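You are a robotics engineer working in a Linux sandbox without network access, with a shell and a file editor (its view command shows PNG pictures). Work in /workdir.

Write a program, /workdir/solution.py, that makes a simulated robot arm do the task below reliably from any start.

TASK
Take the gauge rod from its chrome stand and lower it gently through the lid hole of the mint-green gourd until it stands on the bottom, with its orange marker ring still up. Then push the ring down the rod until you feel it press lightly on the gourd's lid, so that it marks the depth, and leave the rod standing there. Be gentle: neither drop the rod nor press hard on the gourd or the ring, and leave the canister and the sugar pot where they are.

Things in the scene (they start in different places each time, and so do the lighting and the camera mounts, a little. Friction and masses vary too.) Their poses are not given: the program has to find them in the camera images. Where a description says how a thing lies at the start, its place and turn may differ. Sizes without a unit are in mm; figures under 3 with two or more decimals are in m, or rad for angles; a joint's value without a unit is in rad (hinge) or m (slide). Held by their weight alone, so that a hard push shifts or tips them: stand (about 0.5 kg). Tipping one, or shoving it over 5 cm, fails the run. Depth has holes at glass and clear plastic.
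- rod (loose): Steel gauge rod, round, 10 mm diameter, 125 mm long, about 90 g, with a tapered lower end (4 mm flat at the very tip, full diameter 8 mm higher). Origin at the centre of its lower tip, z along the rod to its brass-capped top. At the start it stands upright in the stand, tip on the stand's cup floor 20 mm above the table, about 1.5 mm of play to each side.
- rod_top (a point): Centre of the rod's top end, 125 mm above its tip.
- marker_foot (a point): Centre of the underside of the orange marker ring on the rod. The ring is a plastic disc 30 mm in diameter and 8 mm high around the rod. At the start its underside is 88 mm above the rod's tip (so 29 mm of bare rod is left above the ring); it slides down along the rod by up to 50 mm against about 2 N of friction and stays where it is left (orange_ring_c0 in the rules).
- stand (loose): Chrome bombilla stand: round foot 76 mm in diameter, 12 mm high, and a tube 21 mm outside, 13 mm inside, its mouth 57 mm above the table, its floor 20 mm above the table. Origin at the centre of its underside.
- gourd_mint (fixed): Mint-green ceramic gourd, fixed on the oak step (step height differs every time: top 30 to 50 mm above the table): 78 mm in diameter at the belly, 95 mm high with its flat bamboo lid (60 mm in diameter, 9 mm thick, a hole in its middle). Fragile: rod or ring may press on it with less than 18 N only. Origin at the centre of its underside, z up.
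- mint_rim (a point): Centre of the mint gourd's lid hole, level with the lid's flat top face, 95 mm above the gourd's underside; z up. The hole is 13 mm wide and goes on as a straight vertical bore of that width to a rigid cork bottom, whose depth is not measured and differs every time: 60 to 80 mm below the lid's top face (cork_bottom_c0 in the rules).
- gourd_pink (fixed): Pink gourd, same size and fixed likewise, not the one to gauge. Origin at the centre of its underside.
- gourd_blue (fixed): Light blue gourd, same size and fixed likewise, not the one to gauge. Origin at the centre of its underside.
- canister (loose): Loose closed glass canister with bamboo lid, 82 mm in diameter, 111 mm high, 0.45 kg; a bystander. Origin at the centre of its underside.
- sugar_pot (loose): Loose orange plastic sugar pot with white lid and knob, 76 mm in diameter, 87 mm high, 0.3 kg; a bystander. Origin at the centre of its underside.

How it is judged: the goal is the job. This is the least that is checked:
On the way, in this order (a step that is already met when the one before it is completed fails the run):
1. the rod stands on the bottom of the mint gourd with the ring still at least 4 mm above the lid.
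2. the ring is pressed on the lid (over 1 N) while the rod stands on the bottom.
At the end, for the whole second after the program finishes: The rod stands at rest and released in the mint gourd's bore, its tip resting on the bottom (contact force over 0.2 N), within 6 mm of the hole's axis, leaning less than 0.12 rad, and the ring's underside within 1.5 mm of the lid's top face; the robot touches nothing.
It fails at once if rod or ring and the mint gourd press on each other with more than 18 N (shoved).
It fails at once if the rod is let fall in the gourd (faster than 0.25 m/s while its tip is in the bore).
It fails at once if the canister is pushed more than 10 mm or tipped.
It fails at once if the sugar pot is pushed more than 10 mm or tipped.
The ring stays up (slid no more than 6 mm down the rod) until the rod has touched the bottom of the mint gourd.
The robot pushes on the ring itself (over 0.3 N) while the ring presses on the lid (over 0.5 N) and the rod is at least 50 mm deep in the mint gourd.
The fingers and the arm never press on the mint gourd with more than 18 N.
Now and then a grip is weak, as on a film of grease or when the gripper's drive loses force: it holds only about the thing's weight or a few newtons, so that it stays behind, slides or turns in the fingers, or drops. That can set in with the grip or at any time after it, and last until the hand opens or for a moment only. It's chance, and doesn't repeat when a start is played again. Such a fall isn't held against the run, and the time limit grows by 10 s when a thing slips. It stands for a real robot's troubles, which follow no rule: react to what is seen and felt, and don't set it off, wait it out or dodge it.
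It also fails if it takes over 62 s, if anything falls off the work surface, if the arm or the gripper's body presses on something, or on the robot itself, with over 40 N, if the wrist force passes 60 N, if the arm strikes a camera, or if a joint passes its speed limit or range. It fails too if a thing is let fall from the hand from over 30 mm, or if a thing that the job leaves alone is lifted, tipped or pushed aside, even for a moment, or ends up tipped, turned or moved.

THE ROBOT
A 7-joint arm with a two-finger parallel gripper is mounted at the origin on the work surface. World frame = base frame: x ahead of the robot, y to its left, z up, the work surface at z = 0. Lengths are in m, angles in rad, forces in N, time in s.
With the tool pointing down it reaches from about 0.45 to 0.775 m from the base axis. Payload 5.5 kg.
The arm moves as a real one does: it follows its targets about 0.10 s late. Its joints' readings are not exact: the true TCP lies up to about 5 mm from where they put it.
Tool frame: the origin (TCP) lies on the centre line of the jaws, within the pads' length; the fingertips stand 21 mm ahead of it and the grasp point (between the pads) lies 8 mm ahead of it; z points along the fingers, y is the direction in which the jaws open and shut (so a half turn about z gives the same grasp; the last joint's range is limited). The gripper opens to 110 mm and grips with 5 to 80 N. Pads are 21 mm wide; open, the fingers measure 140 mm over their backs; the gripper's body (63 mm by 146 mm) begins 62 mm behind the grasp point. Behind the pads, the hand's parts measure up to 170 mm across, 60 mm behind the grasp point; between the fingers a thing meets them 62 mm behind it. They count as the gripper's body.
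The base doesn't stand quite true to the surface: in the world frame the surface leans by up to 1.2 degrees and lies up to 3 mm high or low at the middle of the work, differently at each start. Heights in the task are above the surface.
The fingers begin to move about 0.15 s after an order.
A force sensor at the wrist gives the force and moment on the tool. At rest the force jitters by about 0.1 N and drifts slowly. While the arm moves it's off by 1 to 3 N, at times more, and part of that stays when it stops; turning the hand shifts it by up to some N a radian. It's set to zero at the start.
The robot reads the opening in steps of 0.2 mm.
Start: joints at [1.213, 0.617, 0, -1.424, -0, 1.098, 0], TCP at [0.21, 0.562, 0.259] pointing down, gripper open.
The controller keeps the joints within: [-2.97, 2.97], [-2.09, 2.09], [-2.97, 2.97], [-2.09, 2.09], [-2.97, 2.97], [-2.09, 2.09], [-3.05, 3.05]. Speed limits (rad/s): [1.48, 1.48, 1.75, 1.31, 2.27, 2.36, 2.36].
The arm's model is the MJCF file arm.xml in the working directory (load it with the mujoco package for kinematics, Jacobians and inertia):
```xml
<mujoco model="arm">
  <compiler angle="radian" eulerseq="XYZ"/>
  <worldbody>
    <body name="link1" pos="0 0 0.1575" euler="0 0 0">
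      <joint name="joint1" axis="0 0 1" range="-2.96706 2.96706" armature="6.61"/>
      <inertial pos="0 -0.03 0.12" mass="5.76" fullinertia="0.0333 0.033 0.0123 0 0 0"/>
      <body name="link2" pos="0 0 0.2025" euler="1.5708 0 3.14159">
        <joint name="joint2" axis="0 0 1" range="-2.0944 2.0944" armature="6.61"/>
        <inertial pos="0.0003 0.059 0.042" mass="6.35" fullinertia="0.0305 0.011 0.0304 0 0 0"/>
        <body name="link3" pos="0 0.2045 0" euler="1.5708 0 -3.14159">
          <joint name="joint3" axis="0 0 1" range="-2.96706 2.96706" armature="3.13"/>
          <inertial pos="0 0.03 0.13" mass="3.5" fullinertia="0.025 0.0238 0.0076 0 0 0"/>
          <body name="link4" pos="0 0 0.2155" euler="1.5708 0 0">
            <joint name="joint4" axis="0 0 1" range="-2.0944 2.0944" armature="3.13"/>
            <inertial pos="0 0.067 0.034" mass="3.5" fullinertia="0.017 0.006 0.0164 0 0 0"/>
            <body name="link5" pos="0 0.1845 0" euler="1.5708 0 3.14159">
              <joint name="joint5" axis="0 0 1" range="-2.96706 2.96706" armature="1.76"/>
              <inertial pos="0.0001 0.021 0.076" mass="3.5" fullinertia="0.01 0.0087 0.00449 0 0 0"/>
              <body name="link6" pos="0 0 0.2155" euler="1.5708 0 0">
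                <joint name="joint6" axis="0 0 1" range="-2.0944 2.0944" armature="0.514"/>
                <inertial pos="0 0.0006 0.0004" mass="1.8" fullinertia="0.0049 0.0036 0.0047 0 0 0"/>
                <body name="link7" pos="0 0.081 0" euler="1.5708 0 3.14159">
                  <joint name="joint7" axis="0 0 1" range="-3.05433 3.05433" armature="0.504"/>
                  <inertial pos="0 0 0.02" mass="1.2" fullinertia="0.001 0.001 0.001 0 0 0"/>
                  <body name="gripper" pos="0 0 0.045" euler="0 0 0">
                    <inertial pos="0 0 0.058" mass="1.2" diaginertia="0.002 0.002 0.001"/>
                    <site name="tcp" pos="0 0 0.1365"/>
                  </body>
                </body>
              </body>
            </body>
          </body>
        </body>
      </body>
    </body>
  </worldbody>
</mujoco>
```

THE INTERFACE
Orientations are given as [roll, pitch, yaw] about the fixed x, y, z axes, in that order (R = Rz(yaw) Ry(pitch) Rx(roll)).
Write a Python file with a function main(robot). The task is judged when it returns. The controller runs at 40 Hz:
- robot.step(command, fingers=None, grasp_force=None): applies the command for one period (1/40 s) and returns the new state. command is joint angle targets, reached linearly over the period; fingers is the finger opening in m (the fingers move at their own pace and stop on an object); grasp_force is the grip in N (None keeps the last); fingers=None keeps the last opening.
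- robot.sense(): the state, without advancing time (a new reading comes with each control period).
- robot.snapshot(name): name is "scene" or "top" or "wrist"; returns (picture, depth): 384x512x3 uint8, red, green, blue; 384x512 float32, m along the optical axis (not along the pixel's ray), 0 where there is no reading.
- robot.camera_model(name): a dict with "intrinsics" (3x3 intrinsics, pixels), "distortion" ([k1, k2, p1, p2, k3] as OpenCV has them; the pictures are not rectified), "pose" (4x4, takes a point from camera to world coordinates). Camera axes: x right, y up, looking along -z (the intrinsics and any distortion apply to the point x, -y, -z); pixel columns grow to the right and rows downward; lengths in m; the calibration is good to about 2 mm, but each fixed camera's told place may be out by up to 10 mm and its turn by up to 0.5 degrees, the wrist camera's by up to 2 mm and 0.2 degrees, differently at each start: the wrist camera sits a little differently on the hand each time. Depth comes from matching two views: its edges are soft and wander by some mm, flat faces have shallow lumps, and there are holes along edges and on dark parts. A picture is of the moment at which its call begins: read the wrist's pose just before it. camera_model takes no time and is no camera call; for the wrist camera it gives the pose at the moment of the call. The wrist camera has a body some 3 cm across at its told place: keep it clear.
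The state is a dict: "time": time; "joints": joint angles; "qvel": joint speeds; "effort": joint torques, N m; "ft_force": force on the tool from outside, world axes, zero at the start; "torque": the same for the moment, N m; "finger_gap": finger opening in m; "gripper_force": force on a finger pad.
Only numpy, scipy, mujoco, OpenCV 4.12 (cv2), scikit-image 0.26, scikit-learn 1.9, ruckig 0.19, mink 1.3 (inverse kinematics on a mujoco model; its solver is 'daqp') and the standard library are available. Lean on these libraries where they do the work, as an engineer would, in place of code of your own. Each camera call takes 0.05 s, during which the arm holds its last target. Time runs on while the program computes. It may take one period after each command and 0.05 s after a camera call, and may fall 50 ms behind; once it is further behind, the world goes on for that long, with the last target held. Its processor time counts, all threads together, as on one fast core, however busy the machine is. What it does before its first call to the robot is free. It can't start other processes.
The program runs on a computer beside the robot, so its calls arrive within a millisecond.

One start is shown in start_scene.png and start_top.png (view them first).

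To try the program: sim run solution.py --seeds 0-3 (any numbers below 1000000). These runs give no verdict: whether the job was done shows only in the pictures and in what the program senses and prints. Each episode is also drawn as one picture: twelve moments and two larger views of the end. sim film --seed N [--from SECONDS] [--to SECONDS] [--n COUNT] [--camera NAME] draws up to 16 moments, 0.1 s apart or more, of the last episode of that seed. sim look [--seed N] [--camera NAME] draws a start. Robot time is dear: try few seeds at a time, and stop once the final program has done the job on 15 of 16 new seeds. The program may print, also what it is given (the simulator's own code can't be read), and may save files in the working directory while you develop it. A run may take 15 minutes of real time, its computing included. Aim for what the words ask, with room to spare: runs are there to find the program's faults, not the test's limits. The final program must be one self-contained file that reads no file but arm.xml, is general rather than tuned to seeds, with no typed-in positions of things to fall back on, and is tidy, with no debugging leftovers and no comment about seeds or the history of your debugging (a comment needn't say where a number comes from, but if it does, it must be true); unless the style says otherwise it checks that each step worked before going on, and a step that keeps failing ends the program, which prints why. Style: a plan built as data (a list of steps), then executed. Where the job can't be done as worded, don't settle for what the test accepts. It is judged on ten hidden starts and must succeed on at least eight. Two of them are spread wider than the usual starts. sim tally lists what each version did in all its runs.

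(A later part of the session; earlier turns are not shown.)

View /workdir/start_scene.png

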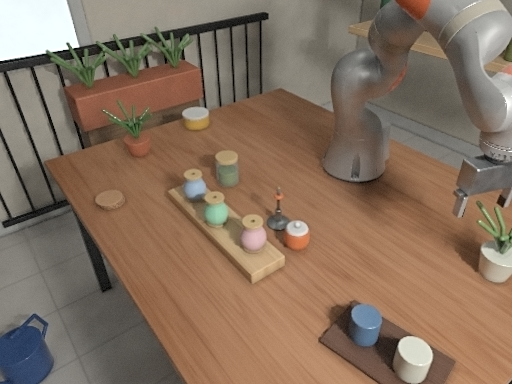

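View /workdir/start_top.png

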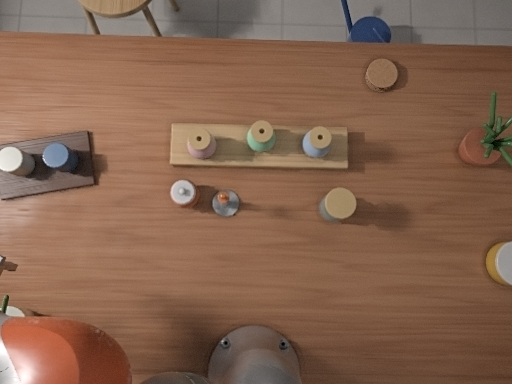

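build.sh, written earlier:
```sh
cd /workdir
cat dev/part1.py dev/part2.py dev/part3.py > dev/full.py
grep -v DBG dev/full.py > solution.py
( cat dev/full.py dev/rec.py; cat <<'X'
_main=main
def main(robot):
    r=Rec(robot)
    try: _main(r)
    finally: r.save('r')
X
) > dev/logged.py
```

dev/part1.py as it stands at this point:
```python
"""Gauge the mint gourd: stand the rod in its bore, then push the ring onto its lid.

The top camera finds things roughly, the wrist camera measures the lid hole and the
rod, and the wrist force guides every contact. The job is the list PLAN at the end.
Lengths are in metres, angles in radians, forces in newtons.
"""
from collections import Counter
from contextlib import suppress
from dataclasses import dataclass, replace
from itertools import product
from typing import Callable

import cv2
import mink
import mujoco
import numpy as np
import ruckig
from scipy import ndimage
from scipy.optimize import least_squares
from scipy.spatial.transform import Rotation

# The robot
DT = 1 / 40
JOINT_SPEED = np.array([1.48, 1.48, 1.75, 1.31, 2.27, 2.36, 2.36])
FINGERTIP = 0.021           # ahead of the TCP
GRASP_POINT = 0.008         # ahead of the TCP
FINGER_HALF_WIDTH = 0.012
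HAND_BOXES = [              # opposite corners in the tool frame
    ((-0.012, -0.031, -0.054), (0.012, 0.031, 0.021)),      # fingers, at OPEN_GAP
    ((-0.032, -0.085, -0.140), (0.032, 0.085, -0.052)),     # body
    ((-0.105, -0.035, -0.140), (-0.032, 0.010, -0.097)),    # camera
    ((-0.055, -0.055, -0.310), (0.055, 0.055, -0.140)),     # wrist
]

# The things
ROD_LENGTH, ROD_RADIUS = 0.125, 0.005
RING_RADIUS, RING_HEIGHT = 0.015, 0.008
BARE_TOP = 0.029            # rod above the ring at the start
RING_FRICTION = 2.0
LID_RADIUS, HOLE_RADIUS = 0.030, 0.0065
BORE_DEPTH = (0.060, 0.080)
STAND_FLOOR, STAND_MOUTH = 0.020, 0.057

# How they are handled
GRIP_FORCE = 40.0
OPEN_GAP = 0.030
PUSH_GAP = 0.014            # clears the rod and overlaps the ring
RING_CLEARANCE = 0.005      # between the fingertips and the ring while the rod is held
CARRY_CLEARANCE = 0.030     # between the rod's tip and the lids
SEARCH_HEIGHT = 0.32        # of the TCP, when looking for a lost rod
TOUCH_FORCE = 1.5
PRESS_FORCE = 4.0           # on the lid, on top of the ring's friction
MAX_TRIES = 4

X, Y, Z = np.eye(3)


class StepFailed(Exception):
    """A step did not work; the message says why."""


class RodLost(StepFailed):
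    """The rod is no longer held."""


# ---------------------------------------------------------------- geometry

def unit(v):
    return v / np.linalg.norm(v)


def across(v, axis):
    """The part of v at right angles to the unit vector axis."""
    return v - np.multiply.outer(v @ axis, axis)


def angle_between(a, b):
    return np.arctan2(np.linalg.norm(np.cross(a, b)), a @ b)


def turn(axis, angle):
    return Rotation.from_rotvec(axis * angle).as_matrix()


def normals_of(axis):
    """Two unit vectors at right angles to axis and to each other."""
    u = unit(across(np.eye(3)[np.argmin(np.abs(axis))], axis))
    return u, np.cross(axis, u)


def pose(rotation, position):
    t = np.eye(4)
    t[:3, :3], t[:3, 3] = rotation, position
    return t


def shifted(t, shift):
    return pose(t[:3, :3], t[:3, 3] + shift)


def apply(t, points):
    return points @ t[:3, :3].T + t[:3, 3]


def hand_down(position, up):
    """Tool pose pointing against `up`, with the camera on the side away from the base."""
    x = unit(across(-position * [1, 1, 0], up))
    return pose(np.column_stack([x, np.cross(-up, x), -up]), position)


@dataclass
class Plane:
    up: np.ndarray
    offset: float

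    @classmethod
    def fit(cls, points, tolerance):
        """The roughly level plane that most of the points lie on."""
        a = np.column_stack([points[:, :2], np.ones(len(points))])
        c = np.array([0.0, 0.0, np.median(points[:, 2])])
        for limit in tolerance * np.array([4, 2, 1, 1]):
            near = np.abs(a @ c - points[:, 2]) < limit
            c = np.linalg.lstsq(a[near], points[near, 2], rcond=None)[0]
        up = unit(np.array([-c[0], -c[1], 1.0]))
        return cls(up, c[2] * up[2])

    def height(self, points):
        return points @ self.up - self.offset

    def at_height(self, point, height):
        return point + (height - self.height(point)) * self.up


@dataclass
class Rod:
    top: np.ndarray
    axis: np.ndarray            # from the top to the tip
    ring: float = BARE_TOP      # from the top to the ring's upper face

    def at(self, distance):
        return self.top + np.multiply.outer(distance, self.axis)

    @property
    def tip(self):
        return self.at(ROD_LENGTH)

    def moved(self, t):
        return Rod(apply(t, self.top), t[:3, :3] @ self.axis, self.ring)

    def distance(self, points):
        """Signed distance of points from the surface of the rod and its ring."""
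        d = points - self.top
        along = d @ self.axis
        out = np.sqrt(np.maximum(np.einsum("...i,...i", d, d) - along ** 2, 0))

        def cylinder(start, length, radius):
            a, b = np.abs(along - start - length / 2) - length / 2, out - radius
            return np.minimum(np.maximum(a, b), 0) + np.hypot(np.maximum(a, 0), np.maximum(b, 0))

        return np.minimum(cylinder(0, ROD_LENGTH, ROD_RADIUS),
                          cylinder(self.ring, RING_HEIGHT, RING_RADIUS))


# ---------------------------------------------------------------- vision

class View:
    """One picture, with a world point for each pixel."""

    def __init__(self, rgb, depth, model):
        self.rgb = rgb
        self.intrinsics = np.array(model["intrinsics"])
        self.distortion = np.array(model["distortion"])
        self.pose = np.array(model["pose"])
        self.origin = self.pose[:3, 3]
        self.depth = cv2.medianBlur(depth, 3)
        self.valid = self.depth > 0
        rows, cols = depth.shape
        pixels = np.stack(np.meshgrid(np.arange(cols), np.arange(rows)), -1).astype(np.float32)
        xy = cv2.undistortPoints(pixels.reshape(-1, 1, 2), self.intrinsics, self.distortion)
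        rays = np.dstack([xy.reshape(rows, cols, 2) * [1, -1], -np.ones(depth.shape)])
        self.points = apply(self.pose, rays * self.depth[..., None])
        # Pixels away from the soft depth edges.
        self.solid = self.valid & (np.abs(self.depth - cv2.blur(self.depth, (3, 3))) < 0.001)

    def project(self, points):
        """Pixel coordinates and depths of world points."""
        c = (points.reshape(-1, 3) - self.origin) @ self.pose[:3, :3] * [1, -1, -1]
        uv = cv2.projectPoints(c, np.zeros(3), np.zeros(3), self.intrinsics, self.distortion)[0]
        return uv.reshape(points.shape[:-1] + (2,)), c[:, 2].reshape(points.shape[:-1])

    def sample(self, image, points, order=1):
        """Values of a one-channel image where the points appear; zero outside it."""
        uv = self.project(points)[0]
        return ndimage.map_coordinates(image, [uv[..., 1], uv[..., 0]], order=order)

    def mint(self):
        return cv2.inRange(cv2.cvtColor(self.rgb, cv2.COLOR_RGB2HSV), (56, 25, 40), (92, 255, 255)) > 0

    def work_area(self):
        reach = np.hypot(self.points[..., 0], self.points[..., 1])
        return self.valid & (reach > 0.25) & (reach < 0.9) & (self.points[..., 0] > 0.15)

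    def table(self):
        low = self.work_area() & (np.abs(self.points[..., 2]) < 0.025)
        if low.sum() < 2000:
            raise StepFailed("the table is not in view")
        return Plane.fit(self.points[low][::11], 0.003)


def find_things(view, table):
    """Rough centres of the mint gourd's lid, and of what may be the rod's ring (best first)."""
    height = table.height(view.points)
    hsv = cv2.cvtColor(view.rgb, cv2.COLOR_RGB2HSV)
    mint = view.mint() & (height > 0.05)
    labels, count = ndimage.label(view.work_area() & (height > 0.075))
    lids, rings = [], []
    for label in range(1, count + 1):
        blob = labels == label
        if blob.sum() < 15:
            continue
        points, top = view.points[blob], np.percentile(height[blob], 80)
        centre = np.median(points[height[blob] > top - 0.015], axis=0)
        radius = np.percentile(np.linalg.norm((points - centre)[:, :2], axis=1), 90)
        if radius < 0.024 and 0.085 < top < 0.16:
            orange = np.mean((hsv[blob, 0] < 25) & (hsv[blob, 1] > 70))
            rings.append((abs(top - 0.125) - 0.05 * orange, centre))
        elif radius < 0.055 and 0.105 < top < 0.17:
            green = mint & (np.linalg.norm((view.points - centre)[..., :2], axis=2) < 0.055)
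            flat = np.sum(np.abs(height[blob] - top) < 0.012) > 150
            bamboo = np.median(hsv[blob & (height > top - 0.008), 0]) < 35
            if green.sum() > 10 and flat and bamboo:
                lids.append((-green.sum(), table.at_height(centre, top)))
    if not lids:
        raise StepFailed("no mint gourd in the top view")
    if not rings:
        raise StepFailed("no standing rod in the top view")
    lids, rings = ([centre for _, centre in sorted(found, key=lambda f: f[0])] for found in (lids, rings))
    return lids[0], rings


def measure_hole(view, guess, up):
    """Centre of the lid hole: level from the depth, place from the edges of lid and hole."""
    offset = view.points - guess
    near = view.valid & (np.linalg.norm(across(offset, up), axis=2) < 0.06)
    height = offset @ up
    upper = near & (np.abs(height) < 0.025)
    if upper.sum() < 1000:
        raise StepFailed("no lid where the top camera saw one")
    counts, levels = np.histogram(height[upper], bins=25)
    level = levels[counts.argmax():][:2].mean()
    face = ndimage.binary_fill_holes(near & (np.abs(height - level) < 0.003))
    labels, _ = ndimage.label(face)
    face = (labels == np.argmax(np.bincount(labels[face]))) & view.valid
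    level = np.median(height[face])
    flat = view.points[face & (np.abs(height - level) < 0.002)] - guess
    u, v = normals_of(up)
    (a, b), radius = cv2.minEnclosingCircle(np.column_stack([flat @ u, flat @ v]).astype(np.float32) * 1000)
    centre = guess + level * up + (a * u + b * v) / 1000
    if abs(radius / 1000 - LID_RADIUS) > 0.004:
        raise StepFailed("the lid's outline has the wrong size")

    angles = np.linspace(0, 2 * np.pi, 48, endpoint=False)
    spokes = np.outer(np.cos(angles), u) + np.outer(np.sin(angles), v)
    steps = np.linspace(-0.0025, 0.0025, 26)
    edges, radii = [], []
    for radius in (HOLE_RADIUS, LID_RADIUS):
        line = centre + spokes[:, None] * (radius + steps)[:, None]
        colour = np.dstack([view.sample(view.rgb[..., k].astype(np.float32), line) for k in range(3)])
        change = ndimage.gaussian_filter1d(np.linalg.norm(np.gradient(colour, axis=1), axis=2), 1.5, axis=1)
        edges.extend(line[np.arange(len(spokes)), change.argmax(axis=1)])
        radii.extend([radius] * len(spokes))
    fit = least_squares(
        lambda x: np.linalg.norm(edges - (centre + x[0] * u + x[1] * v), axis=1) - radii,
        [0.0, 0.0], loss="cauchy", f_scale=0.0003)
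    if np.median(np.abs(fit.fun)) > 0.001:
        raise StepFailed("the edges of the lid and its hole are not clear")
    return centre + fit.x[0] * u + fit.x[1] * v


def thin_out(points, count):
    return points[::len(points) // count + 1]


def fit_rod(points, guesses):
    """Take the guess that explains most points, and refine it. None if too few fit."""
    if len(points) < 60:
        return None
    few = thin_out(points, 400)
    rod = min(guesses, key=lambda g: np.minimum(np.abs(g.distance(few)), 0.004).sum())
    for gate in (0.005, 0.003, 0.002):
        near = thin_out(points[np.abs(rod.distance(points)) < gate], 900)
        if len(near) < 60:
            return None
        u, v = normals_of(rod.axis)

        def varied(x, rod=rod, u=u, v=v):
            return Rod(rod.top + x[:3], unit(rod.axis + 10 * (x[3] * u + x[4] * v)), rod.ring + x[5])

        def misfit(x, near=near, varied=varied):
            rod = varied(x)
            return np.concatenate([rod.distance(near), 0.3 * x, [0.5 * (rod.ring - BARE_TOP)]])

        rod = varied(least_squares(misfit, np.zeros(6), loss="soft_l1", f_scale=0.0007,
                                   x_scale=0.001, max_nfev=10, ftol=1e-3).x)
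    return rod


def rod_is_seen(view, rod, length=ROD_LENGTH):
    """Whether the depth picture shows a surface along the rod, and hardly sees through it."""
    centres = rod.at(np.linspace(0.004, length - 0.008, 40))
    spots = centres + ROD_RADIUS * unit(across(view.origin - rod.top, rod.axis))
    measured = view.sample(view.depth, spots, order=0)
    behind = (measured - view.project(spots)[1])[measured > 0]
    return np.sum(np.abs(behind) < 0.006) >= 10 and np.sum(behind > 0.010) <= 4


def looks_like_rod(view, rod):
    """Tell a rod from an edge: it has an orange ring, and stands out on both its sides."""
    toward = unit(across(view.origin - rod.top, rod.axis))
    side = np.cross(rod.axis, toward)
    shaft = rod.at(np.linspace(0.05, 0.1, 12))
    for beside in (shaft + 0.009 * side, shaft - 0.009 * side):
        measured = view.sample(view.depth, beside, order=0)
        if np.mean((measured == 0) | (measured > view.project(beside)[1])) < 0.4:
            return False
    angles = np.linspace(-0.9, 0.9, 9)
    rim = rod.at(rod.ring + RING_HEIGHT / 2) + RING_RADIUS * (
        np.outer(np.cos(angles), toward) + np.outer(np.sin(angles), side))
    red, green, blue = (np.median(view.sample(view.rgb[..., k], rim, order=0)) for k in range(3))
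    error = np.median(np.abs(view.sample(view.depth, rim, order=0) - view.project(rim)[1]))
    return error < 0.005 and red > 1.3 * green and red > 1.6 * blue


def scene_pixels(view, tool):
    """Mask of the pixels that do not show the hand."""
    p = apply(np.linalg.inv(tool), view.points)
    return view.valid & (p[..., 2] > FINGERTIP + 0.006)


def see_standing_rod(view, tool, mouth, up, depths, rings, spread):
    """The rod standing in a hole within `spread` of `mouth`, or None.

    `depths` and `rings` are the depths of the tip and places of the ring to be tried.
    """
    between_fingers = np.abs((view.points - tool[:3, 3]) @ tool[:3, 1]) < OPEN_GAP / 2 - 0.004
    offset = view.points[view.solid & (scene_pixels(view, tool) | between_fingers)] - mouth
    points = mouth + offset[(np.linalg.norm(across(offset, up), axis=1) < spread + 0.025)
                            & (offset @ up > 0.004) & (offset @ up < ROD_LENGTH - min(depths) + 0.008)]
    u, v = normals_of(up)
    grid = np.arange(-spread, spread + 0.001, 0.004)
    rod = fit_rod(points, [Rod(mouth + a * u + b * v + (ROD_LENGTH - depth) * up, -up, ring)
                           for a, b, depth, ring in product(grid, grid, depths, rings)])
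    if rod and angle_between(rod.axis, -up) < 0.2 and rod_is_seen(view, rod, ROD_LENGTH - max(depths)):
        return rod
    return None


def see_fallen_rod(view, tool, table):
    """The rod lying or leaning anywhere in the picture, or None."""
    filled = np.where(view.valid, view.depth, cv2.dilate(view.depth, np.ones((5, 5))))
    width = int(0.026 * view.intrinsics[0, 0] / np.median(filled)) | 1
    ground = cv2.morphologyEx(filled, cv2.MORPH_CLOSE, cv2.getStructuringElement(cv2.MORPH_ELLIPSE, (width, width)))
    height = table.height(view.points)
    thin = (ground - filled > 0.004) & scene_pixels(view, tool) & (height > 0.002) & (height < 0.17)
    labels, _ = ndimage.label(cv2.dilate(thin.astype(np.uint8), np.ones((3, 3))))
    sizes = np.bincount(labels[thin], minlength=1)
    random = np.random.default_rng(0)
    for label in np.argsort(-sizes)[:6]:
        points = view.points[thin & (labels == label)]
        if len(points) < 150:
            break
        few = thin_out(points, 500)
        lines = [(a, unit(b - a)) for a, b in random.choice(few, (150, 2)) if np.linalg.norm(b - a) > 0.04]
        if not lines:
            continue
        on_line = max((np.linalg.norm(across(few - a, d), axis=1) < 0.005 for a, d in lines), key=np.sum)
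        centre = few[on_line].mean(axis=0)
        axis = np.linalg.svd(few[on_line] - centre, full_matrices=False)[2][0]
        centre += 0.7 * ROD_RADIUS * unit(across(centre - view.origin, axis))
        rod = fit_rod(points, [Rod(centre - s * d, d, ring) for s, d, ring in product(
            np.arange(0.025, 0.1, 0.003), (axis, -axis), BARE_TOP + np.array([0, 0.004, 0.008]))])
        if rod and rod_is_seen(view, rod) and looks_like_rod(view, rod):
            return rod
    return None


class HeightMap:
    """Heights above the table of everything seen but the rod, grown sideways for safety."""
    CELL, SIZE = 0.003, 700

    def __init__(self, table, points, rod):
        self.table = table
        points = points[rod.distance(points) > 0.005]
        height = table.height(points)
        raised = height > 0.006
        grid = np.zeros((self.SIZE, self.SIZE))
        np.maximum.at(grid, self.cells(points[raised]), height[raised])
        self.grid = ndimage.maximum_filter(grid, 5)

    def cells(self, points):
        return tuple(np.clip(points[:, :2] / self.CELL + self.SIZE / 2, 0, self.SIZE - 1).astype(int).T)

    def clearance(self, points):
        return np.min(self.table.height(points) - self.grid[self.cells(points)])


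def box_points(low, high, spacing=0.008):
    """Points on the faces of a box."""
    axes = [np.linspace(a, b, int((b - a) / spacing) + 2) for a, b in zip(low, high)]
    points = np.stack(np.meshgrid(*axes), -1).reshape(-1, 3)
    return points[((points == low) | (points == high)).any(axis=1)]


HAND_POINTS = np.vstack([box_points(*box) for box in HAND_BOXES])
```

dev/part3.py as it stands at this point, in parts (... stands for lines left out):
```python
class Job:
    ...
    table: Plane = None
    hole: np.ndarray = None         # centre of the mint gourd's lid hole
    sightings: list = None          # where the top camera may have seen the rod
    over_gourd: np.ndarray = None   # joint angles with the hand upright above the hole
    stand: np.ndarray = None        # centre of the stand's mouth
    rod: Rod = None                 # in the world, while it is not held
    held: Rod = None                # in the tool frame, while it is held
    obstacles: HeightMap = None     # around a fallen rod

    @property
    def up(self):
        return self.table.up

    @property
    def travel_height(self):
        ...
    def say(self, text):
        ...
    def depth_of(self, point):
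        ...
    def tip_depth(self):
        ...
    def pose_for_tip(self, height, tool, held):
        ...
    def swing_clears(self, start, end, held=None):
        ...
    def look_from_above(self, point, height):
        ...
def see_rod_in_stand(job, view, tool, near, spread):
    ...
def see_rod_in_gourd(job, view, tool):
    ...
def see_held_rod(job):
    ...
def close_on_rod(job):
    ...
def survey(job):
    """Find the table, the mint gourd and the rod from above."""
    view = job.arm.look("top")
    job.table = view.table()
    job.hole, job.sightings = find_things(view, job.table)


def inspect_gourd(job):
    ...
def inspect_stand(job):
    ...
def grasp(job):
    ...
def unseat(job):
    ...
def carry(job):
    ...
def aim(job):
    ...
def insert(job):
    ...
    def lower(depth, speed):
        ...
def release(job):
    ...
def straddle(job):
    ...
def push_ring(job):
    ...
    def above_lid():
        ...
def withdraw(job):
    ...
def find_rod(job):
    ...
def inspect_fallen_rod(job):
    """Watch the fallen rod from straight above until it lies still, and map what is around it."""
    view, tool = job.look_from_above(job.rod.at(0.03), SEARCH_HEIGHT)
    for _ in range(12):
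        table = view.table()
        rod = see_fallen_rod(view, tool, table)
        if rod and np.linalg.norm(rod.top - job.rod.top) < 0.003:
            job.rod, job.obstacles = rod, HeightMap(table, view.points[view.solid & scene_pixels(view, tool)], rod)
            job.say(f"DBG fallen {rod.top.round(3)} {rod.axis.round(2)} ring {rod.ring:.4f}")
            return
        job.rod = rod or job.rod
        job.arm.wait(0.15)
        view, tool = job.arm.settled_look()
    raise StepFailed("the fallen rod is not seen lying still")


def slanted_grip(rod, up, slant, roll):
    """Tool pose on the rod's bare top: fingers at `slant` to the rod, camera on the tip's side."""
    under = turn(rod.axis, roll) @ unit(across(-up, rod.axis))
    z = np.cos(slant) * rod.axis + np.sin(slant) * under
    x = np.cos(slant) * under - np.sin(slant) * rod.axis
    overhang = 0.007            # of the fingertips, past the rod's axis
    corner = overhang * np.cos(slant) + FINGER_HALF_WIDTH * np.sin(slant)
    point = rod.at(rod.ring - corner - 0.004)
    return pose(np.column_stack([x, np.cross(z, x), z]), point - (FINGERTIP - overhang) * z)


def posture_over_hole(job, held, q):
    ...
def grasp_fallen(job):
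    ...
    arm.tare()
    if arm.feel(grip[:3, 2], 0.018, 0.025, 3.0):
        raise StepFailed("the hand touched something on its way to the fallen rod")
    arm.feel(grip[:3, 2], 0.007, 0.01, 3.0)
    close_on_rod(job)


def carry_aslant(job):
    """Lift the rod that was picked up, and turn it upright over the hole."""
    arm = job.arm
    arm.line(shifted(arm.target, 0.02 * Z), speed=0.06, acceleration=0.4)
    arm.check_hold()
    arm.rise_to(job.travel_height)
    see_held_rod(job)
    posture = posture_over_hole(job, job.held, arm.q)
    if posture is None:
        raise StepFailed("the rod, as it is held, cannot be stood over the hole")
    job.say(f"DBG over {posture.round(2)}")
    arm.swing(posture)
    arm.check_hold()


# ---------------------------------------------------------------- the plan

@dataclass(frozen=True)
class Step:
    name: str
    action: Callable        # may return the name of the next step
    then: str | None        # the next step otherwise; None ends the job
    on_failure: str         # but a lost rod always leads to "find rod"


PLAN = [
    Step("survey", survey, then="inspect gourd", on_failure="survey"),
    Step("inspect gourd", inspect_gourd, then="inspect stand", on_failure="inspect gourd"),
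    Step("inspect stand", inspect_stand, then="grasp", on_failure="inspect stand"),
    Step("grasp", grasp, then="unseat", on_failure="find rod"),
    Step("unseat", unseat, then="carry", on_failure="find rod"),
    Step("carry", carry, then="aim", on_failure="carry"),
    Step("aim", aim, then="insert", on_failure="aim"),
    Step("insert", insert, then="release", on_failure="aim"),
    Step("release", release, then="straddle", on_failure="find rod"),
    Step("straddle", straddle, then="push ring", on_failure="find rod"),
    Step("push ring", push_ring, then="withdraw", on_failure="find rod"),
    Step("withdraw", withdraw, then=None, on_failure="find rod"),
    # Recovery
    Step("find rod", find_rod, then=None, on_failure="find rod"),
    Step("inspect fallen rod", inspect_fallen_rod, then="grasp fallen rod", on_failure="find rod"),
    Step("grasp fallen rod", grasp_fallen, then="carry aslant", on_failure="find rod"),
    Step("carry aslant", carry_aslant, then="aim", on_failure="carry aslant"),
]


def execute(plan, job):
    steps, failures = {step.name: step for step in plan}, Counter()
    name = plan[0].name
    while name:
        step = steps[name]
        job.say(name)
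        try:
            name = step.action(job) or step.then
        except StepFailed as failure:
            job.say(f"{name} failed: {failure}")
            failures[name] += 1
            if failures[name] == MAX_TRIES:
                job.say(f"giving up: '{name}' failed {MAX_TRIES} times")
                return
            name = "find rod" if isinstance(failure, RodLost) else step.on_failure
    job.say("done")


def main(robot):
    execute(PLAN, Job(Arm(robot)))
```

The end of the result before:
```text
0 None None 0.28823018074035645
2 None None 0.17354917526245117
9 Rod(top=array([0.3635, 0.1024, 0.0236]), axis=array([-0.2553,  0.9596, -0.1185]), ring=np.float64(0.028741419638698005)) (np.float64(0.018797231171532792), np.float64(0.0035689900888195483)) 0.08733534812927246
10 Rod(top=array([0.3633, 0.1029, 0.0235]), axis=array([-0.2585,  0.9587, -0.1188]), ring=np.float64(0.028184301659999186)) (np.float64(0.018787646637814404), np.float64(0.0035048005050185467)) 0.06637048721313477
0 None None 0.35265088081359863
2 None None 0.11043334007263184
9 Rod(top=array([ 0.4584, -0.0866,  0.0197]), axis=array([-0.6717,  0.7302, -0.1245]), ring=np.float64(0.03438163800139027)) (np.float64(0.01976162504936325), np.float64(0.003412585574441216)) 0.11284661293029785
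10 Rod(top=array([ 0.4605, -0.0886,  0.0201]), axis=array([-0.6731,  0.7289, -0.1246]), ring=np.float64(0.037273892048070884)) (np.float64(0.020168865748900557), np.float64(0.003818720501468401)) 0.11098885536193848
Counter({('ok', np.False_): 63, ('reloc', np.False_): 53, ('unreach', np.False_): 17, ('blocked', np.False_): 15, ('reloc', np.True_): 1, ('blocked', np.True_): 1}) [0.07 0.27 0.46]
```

```bash
cd /workdir; python - <<'E'
s=open('dev/part1.py').read()
a=s.index("def see_fallen_rod"); b=s.index("    labels, _ = ndimage.label(cv2.dilate(thin")
s=s[:a]+'''def thin_things(view, tool, table):
    """Mask of what is narrower than about an inch and stands out from its background."""
    filled = np.where(view.valid, view.depth, cv2.dilate(view.depth, np.ones((5, 5))))
    width = int(0.026 * view.intrinsics[0, 0] / np.median(filled)) | 1
    disc = cv2.getStructuringElement(cv2.MORPH_ELLIPSE, (width, width))
    background = cv2.morphologyEx(filled, cv2.MORPH_CLOSE, disc)
    height = table.height(view.points)
    return (background - filled > 0.004) & scene_pixels(view, tool) & (height > 0.002) & (height < 0.17)


def see_fallen_rod(view, tool, table):
    """The rod lying or leaning anywhere in the picture, or None."""
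    thin = thin_things(view, tool, table)
'''+s[b:]
s=s.replace('''class HeightMap:
    """Heights above the table of everything seen but the rod, grown sideways for safety."""''','''def see_fallen_rod_again(view, tool, table, rod):
    """Measure a fallen rod anew from close by, where part of it may be hidden; or None."""
    points = view.points[thin_things(view, tool, table)]
    points = points[rod.distance(points) < 0.012]
    shifts = product([-0.006, -0.003, 0, 0.003, 0.006], repeat=3)
    rod = fit_rod(points, [replace(rod, top=rod.top + shift) for shift in shifts])
    return rod if rod and rod_is_seen(view, rod) else None


class HeightMap:
    """Heights above the table of the points higher than `noise`, grown sideways by `margin`."""''')
s=s.replace('''    def __init__(self, table, points, rod):
        self.table = table
        points = points[rod.distance(points) > 0.005]
        height = table.height(points)
        raised = height > 0.006
''','''    def __init__(self, table, points, noise, margin):
        self.table = table
        height = table.height(points)
        raised = height > noise
''').replace("ndimage.maximum_filter(grid, 5)","ndimage.maximum_filter(grid, 2 * round(margin / self.CELL) + 1)")
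s=s.replace('''    def clearance(self, points):
        return np.min(self.table.height(points) - self.grid[self.cells(points)])
''','''    def clears(self, points):
        return np.all(self.table.height(points) > self.grid[self.cells(points)] + 0.002)

    def admits(self, tool):
        """Whether the hand can come in along its fingers to a pose."""
        return all(self.clears(apply(tool, HAND_POINTS - back * Z)) for back in np.linspace(0, APPROACH, 4))
''')
s=s.replace("TOUCH_FORCE =","APPROACH = 0.045            # straight run of the hand up to a fallen rod\nTOUCH_FORCE =",1)
s=s.replace("""        def misfit(x, near=near, varied=varied):
            rod = varied(x)
            return np.concatenate([rod.distance(near), 0.3 * x, [0.5 * (rod.ring - BARE_TOP)]])
""","""        def misfit(x, near=near, varied=varied):
            return np.concatenate([varied(x).distance(near), 0.5 * x])
""")
open('dev/part1.py','w').write(s)

s=open('dev/part3.py').read()
s=s.replace("    obstacles: HeightMap = None     # around a fallen rod\n","    overview: HeightMap = None      # the whole table, roughly\n    obstacles: HeightMap = None     # around a fallen rod\n")
s=s.replace("""    job.hole, job.sightings = find_things(view, job.table)
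""","""    job.hole, job.sightings = find_things(view, job.table)
    job.overview = HeightMap(job.table, view.points[view.valid & (view.points[..., 2] < 0.35)], 0.018, 0.021)
""")
s=s.replace("""            job.rod, job.obstacles = rod, HeightMap(table, view.points[view.solid & scene_pixels(view, tool)], rod)
""","""            points = view.points[view.solid & scene_pixels(view, tool)]
            job.rod, job.obstacles = rod, HeightMap(table, points[rod.distance(points) > 0.006], 0.006, 0.006)
""")
a=s.index("def slanted_grip"); b=s.index("def carry_aslant")
s=s[:a]+'''@dataclass(frozen=True)
class Grip:
    """A way to take a lying rod."""
    slant: float                # between the fingers and the rod's axis
    roll: float = 0.0           # about the rod's axis
    below_ring: float = None    # how far below the ring; None is on the bare top
    flipped: bool = False       # the camera is on the side of the top, not of the tip

    @property
    def fits_gourd(self):
        """Whether the rod can go into the gourd without another grip."""
        return self.below_ring is None and self.slant < 1.15 and not self.flipped

    def tool(self, rod, up):
        cos, sin = np.cos(self.slant), np.sin(self.slant)
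        under = turn(rod.axis, self.roll) @ unit(across(-up, rod.axis))
        z = cos * rod.axis + sin * under
        x = (cos * under - sin * rod.axis) * (-1 if self.flipped else 1)
        if self.below_ring is None:
            overhang = 0.007    # of the fingertips, past the rod's axis
            place = rod.ring - overhang * cos - FINGER_HALF_WIDTH * sin - 0.004
        else:
            overhang, place = 0.005, rod.ring + self.below_ring
        return pose(np.column_stack([x, np.cross(z, x), z]), rod.at(place) - (FINGERTIP - overhang) * z)


ROLLS = (0.0, 0.2, -0.2, 0.4, -0.4, 0.6, -0.6)
GRIPS = [       # best first
    *(Grip(slant, roll) for roll, slant in product(ROLLS, (0.87, 0.73, 1.0, 0.6, 1.1))),
    *(Grip(slant, roll, place, flipped) for roll, slant, place, flipped in product(
        ROLLS, (1.45, 1.2, 1.7, 1.0, 1.95), (0.035, 0.05, None, 0.062), (False, True))
      if place or slant < 1.5),
]


def posture_above(job, goal, ready, held=None):
    """Joint angles at travel height from which the hand can go down by `ready` to `goal`, or None."""
    arm = job.arm
    above = shifted(ready, (job.travel_height - ready[2, 3]) * Z)
    return next((q for q in arm.postures(above, job.over_gourd)
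                 if arm.can_reach(ready, q) and arm.can_reach(goal, q) and job.swing_clears(arm.q, q, held)), None)


def backed_off(tool, distance):
    return shifted(tool, -distance * tool[:3, 2])


def grasp_fallen(job):
    """Grip the fallen rod: by its top if there is room for the hand, else wherever there is."""
    arm = job.arm
    for grip in GRIPS:
        goal = grip.tool(job.rod, job.up)
        if job.obstacles.admits(goal):
            posture = posture_above(job, goal, backed_off(goal, APPROACH))
            if posture is not None:
                break
    else:
        raise StepFailed("the hand cannot get at the fallen rod")
    job.say(f"DBG {grip} q {posture.round(2)}")
    arm.swing(posture)
    arm.line(backed_off(goal, APPROACH))

    rod = see_fallen_rod_again(*arm.settled_look(), job.table, job.rod)
    if not rod:
        raise StepFailed("the fallen rod is not where it was seen before")
    job.say(f"DBG refit {(rod.top - job.rod.top).round(4)} ring {rod.ring:.4f}")
    job.rod, goal = rod, grip.tool(rod, job.up)
    arm.line(backed_off(goal, 0.022), speed=0.1)
    arm.wait(0.1)
    arm.tare()
    if arm.feel(goal[:3, 2], 0.015, 0.025, 3.0):
        raise StepFailed("the hand touched something on its way to the fallen rod")
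    arm.feel(goal[:3, 2], 0.007, 0.012, 3.0)
    close_on_rod(job)
    arm.line(shifted(arm.target, -0.02 * goal[:3, 2]), speed=0.08, acceleration=0.5)
    arm.check_hold()
    arm.rise_to(job.travel_height)
    arm.check_hold()
    return "carry aslant" if grip.fits_gourd else "lay rod in the open"


def lay_in_the_open(job):
    """Lay the rod on a clear part of the table, turned so that its top can be gripped."""
    arm, up = job.arm, job.up
    rod = job.held.moved(arm.target)
    slope = (RING_RADIUS - 0.004) / (ROD_LENGTH - rod.ring - RING_HEIGHT)
    spots = [reach * turn(Z, bearing) @ X for reach, bearing in product((0.46, 0.52, 0.58), np.arange(-1, 1.01, 0.1))]
    spots.sort(key=lambda spot: np.linalg.norm(spot - rod.top))
    for spot, heading in product(spots, (1.6, -1.6, 2.3, -2.3, 0.9, -0.9)):
        axis = unit(unit(across(turn(Z, heading) @ spot, up)) - slope * up)
        laid = Rod(job.table.at_height(spot, RING_RADIUS) - rod.ring * axis, axis, rod.ring)
        regrip = GRIPS[0].tool(laid, up)
        rotation = Rotation.align_vectors([axis, up], [rod.axis, up], [np.inf, 1])[0].as_matrix() @ arm.target[:3, :3]
        goal = pose(rotation, laid.top - rotation @ job.held.top)
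        ready = shifted(goal, 0.008 * up)
        room = apply(pose(np.eye(3), laid.at(0.05) + 0.02 * up), box_points((-0.07, -0.07, 0), (0.07, 0.07, 0.01)))
        if (job.overview.clears(room) and job.overview.admits(ready) and job.overview.admits(regrip)
                and posture_above(job, regrip, backed_off(regrip, APPROACH)) is not None):
            posture = posture_above(job, goal, ready, job.held)
            if posture is not None:
                break
    else:
        raise StepFailed("there is no clear place to lay the rod")
    job.say(f"DBG lay {spot.round(2)} {heading} {posture.round(2)}")
    arm.swing(posture)
    see_held_rod(job)
    rod = job.held.moved(goal)
    sag = max(-job.table.height(rod.tip), 0.0)
    arm.line(shifted(ready, sag * up))
    arm.wait(0.1)
    arm.check_hold()
    arm.tare()
    if not arm.feel(-up, 0.02, 0.01, TOUCH_FORCE):
        raise StepFailed("the table was not felt under the rod")
    job.rod = job.held.moved(arm.tcp)
    arm.fingers(OPEN_GAP)


def posture_over_hole(job):
    """Nearby joint angles that stand a rod held aslant over the hole, or None."""
    arm, held = job.arm, job.held
    upright = hand_down(job.hole, job.up)[:3, :3] @ Rotation.align_vectors(Z, held.axis)[0].as_matrix()
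    found = []
    for heading in (2.6, -2.6, 2.0, -2.0, 1.4, -1.4):
        tool = turn(job.up, heading) @ upright
        lowered = job.pose_for_tip(-BORE_DEPTH[1], tool, held)
        found += islice((q for q in arm.postures(job.pose_for_tip(CARRY_CLEARANCE, tool, held), job.over_gourd)
                         if arm.can_reach(lowered, q) and job.swing_clears(arm.q, q, held)), 1)
        if len(found) == 2:
            break
    return min(found, key=lambda q: np.max(np.abs(q - arm.q) / JOINT_SPEED), default=None)


'''+s[b:]
s=s.replace('''    """Lift the rod that was picked up, and turn it upright over the hole."""
    arm = job.arm
    arm.line(shifted(arm.target, 0.02 * Z), speed=0.06, acceleration=0.4)
    arm.check_hold()
    arm.rise_to(job.travel_height)
    see_held_rod(job)
    posture = posture_over_hole(job, job.held, arm.q)''','''    """Turn the rod that was picked up upright over the hole."""
    arm = job.arm
    see_held_rod(job)
    posture = posture_over_hole(job)''')
s=s.replace('''then="carry aslant", on_failure="find rod"),
''','''then=None, on_failure="find rod"),
    Step("lay rod in the open", lay_in_the_open, then="inspect fallen rod", on_failure="lay rod in the open"),
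''')
open('dev/part3.py','w').write(s)
s=open('dev/part1.py').read().replace("import product","import islice, product");open('dev/part1.py','w').write(s)
E
cat >> dev/build.sh <<'E'
( cat dev/full.py dev/rec.py; cat <<'X'
import os
_main=main
class Faulty(Rec):
    """test only: lets the rod go once, a given time after the first grip"""
    t0=None; phase=0
    def step(s,q,fingers=None,grasp_force=None):
        st=s.r.sense()
        if s.t0 is None and st['gripper_force']>20: s.t0=st['time']
        if s.t0 is not None and s.phase==0 and st['time']>s.t0+s.delay: s.phase=1; s.t1=st['time']; fingers=0.0125; print('INJECT',st['time'])
        elif s.phase==1 and st['time']>s.t1+s.dur: s.phase=2; fingers=0.0 if fingers is None else fingers
        return Rec.step(s,q,fingers,grasp_force)
def main(robot):
    r=Faulty(robot); lo,hi,r.dur=map(float,open('dev/inject.txt').read().split()); r.delay=np.random.default_rng().uniform(lo,hi)
    try: _main(r)
    finally: r.save('f')
X
) > dev/faulty.py
E
sh dev/build.sh; echo "2.0 3.0 0.3" > dev/inject.txt; sim run dev/faulty.py --seeds 10-13
```

```text
seed 10: stopped at 55.12 s: the program stopped with an error, or used up its computing time (55.12 s, 2.72 s of it while the program computed)
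  peaks (forces smoothed over 0.04 s; joint_speed as a share of its limit): {'wrist_N': 6.43, 'joint_speed': 0.77}
  printed:
    Traceback (most recent call last):
      File "/workdir/dev/faulty.py", line 1176, in main
        finally: r.save('f')
                 ~~~~~~^^^^^
      File "/workdir/dev/faulty.py", line 1161, in save
        fn='dev/%s_%d.pkl'%(tag,time.time()*1000%1e9); pickle.dump((s.log,s.shots),open(fn,'wb')); print('saved',fn)
                                                       ~~~~~~~~~~~^^^^^^^^^^^^^^^^^^^^^^^^^^^^^^^
    OSError: [Errno 27] File too large
      0.0 s  survey
      0.0 s  inspect gourd
      2.2 s  inspect stand
      3.6 s  DBG rod [ 0.47  -0.012  0.149] hole [0.652 0.142 0.145]
      3.6 s  grasp
      5.3 s  unseat
      6.2 s  DBG held [-0.0005  0.0006 -0.0032] [-0.001 -0.001  1.   ] ring 0.0291 gf 40.0
      6.2 s  carry
    INJECT 8.1
      8.6 s  aim
      8.9 s  aim failed: the rod slipped out of the fingers
      8.9 s  find rod
     16.7 s  find rod failed: the rod is nowhere to be seen
     16.7 s  find rod
     24.7 s  inspect fallen rod
     30.9 s  inspect fallen rod failed: the fallen rod is not seen lying still
     30.9 s  find rod
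     39.0 s  find rod failed: the rod is nowhere to be seen
     39.0 s  find rod
     47.1 s  find rod failed: the rod is nowhere to be seen
     47.1 s  find rod
     55.1 s  find rod failed: the rod is nowhere to be seen
     55.1 s  giving up: 'find rod' failed 4 times
seed 11: ran (16.38 s, 0.06 s of it while the program computed)
  peaks (forces smoothed over 0.04 s; joint_speed as a share of its limit): {'wrist_N': 5.56, 'joint_speed': 0.7}
  printed:
      0.0 s  survey
      0.0 s  inspect gourd
      2.5 s  inspect stand
      4.0 s  DBG rod [ 0.428 -0.009  0.143] hole [ 0.6   -0.161  0.139]
      4.0 s  grasp
      4.4 s  grasp failed: [ 0.426 -0.008  0.177] is out of reach
      4.4 s  find rod
      6.2 s  inspect stand
      7.2 s  DBG rod [ 0.428 -0.008  0.143] hole [ 0.6   -0.161  0.139]
      7.2 s  grasp
      8.0 s  grasp failed: [ 0.427 -0.009  0.168] is out of reach
      8.0 s  find rod
      9.8 s  inspect stand
     10.8 s  DBG rod [ 0.427 -0.009  0.143] hole [ 0.6   -0.161  0.139]
     10.8 s  grasp
     11.5 s  grasp failed: [ 0.427 -0.009  0.17 ] is out of reach
     11.5 s  find rod
     13.3 s  inspect stand
     14.4 s  DBG rod [ 0.427 -0.009  0.143] hole [ 0.6   -0.161  0.139]
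     14.4 s  grasp
     15.1 s  grasp failed: [ 0.427 -0.009  0.168] is out of reach
     15.1 s  giving up: 'grasp' failed 4 times
    saved dev/f_217248561.pkl
seed 12: stopped at 72.00 s: out of time (72.0 s, 0.07 s of it while the program computed)
  peaks (forces smoothed over 0.04 s; joint_speed as a share of its limit): {'wrist_N': 10.76, 'joint_speed': 0.7}
  printed:
      0.0 s  survey
      0.0 s  inspect gourd
      2.2 s  inspect stand
      3.6 s  DBG rod [ 0.43 -0.09  0.15] hole [0.609 0.024 0.135]
      3.6 s  grasp
      5.3 s  unseat
      6.2 s  DBG held [-0.0002 -0.0007 -0.0036] [-0.002 -0.     1.   ] ring 0.0292 gf 40.0
      6.2 s  carry
    INJECT 7.375
      8.5 s  carry failed: the rod slipped out of the fingers
      8.5 s  find rod
      9.9 s  inspect fallen rod
     10.7 s  DBG fallen [0.496 0.055 0.023] [-0.37 -0.92 -0.13] ring 0.0336
     10.7 s  grasp fallen rod
     10.7 s  DBG Grip(slant=1.45, roll=0.0, below_ring=0.035, flipped=False) q [ 0.66  0.41 -0.86 -1.82  0.36  1.05  1.62]
     13.8 s  DBG refit [-0.0015  0.0027  0.0019] ring 0.0360
     18.6 s  lay rod in the open
     18.6 s  DBG lay [0.44 0.37 0.  ] 0.9 [ 0.74  0.6   0.02 -1.37 -0.04  1.18 -0.82]
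     21.1 s  DBG held [ 0.0711 -0.0009  0.007 ] [-0.992  0.004  0.123] ring 0.0366 gf 40.0
     23.7 s  inspect fallen rod
     26.7 s  DBG fallen [0.444 0.337 0.02 ] [-0.02  0.99 -0.14] ring 0.0357
     26.7 s  grasp fallen rod
     26.7 s  DBG Grip(slant=1.45, roll=0.0, below_ring=0.035, flipped=False) q [ 0.74  0.59  0.02 -1.38 -0.04  1.18 -0.82]
     29.3 s  DBG refit [0.0002 0.0005 0.0019] ring 0.0367
     34.1 s  lay rod in the open
     34.1 s  DBG lay [0.44 0.37 0.  ] 0.9 [ 0.74  0.6   0.02 -1.37 -0.04  1.18 -0.82]
     34.5 s  DBG held [ 0.0703 -0.0009  0.007 ] [-0.993  0.003  0.122] ring 0.0363 gf 40.0
     37.4 s  inspect fallen rod
     40.4 s  DBG fallen [0.445 0.338 0.02 ] [-0.02  0.99 -0.14] ring 0.0345
     40.4 s  grasp fallen rod
     40.4 s  DBG Grip(slant=1.45, roll=0.0, below_ring=0.035, flipped=False) q [ 0.74  0.59  0.02 -1.38 -0.04  1.18 -0.82]
     43.0 s  DBG refit [0.0002 0.0002 0.0019] ring 0.0357
     47.8 s  lay rod in the open
     47.8 s  DBG lay [0.44 0.37 0.  ] 0.9 [ 0.74  0.59  0.02 -1.37 -0.04  1.18 -0.82]
     48.2 s  DBG held [ 0.0704 -0.0011  0.007 ] [-0.993  0.005  0.122] ring 0.0365 gf 40.0
     51.1 s  inspect fallen rod
     54.1 s  DBG fallen [0.444 0.336 0.021] [-0.02  0.99 -0.14] ring 0.0372
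     54.1 s  grasp fallen rod
     54.1 s  DBG Grip(slant=1.45, roll=0.0, below_ring=0.035, flipped=False) q [ 0.74  0.59  0.02 -1.38 -0.04  1.18 -0.82]
     56.7 s  DBG refit [0.0004 0.002  0.0015] ring 0.0366
     61.5 s  lay rod in the open
     61.5 s  DBG lay [0.44 0.37 0.  ] 0.9 [ 0.74  0.6   0.02 -1.37 -0.04  1.18 -0.82]
     61.9 s  DBG held [ 0.0705 -0.0009  0.0069] [-0.992  0.004  0.123] ring 0.0363 gf 40.0
     64.8 s  inspect fallen rod
     67.4 s  DBG fallen [0.444 0.338 0.02 ] [-0.02  0.99 -0.14] ring 0.0341
     67.4 s  grasp fallen rod
     67.4 s  DBG Grip(slant=1.45, roll=0.0, below_ring=0.035, flipped=False) q [ 0.74  0.59  0.02 -1.38 -0.04  1.18 -0.82]
     70.0 s  DBG refit [0.0005 0.     0.0017] ring 0.0357
    saved dev/f_217325398.pkl
seed 13: stopped at 10.77 s: the force at the wrist passed 60 N (10.77 s)
  peaks (forces smoothed over 0.04 s; joint_speed as a share of its limit): {'wrist_N': 61.2, 'joint_speed': 0.7}
  printed:
      0.0 s  survey
      0.0 s  inspect gourd
      2.3 s  inspect stand
      3.8 s  DBG rod [0.5   0.258 0.15 ] hole [0.628 0.042 0.144]
      3.8 s  grasp
      5.4 s  unseat
      6.3 s  DBG held [ 0.0008 -0.0019  0.0185] [-0.018  0.007  1.   ] ring 0.0295 gf 2.3
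      6.3 s  the rod's tip has moved 22 mm in the hand
      6.8 s  unseat failed: the rod slid in the fingers, so it is set down again
      6.8 s  find rod
    INJECT 8.075
      8.8 s  inspect stand
      9.8 s  DBG rod [0.498 0.263 0.15 ] hole [0.628 0.042 0.144]
      9.8 s  grasp
    saved dev/f_217262555.pkl
seed 10 drawn, picture: /workdir/pics/film_15_10.png
seed 11 drawn, picture: /workdir/pics/film_15_11.png
seed 12 drawn, picture: /workdir/pics/film_15_12.png
seed 13 drawn, picture: /workdir/pics/film_15_13.png
4 run
```

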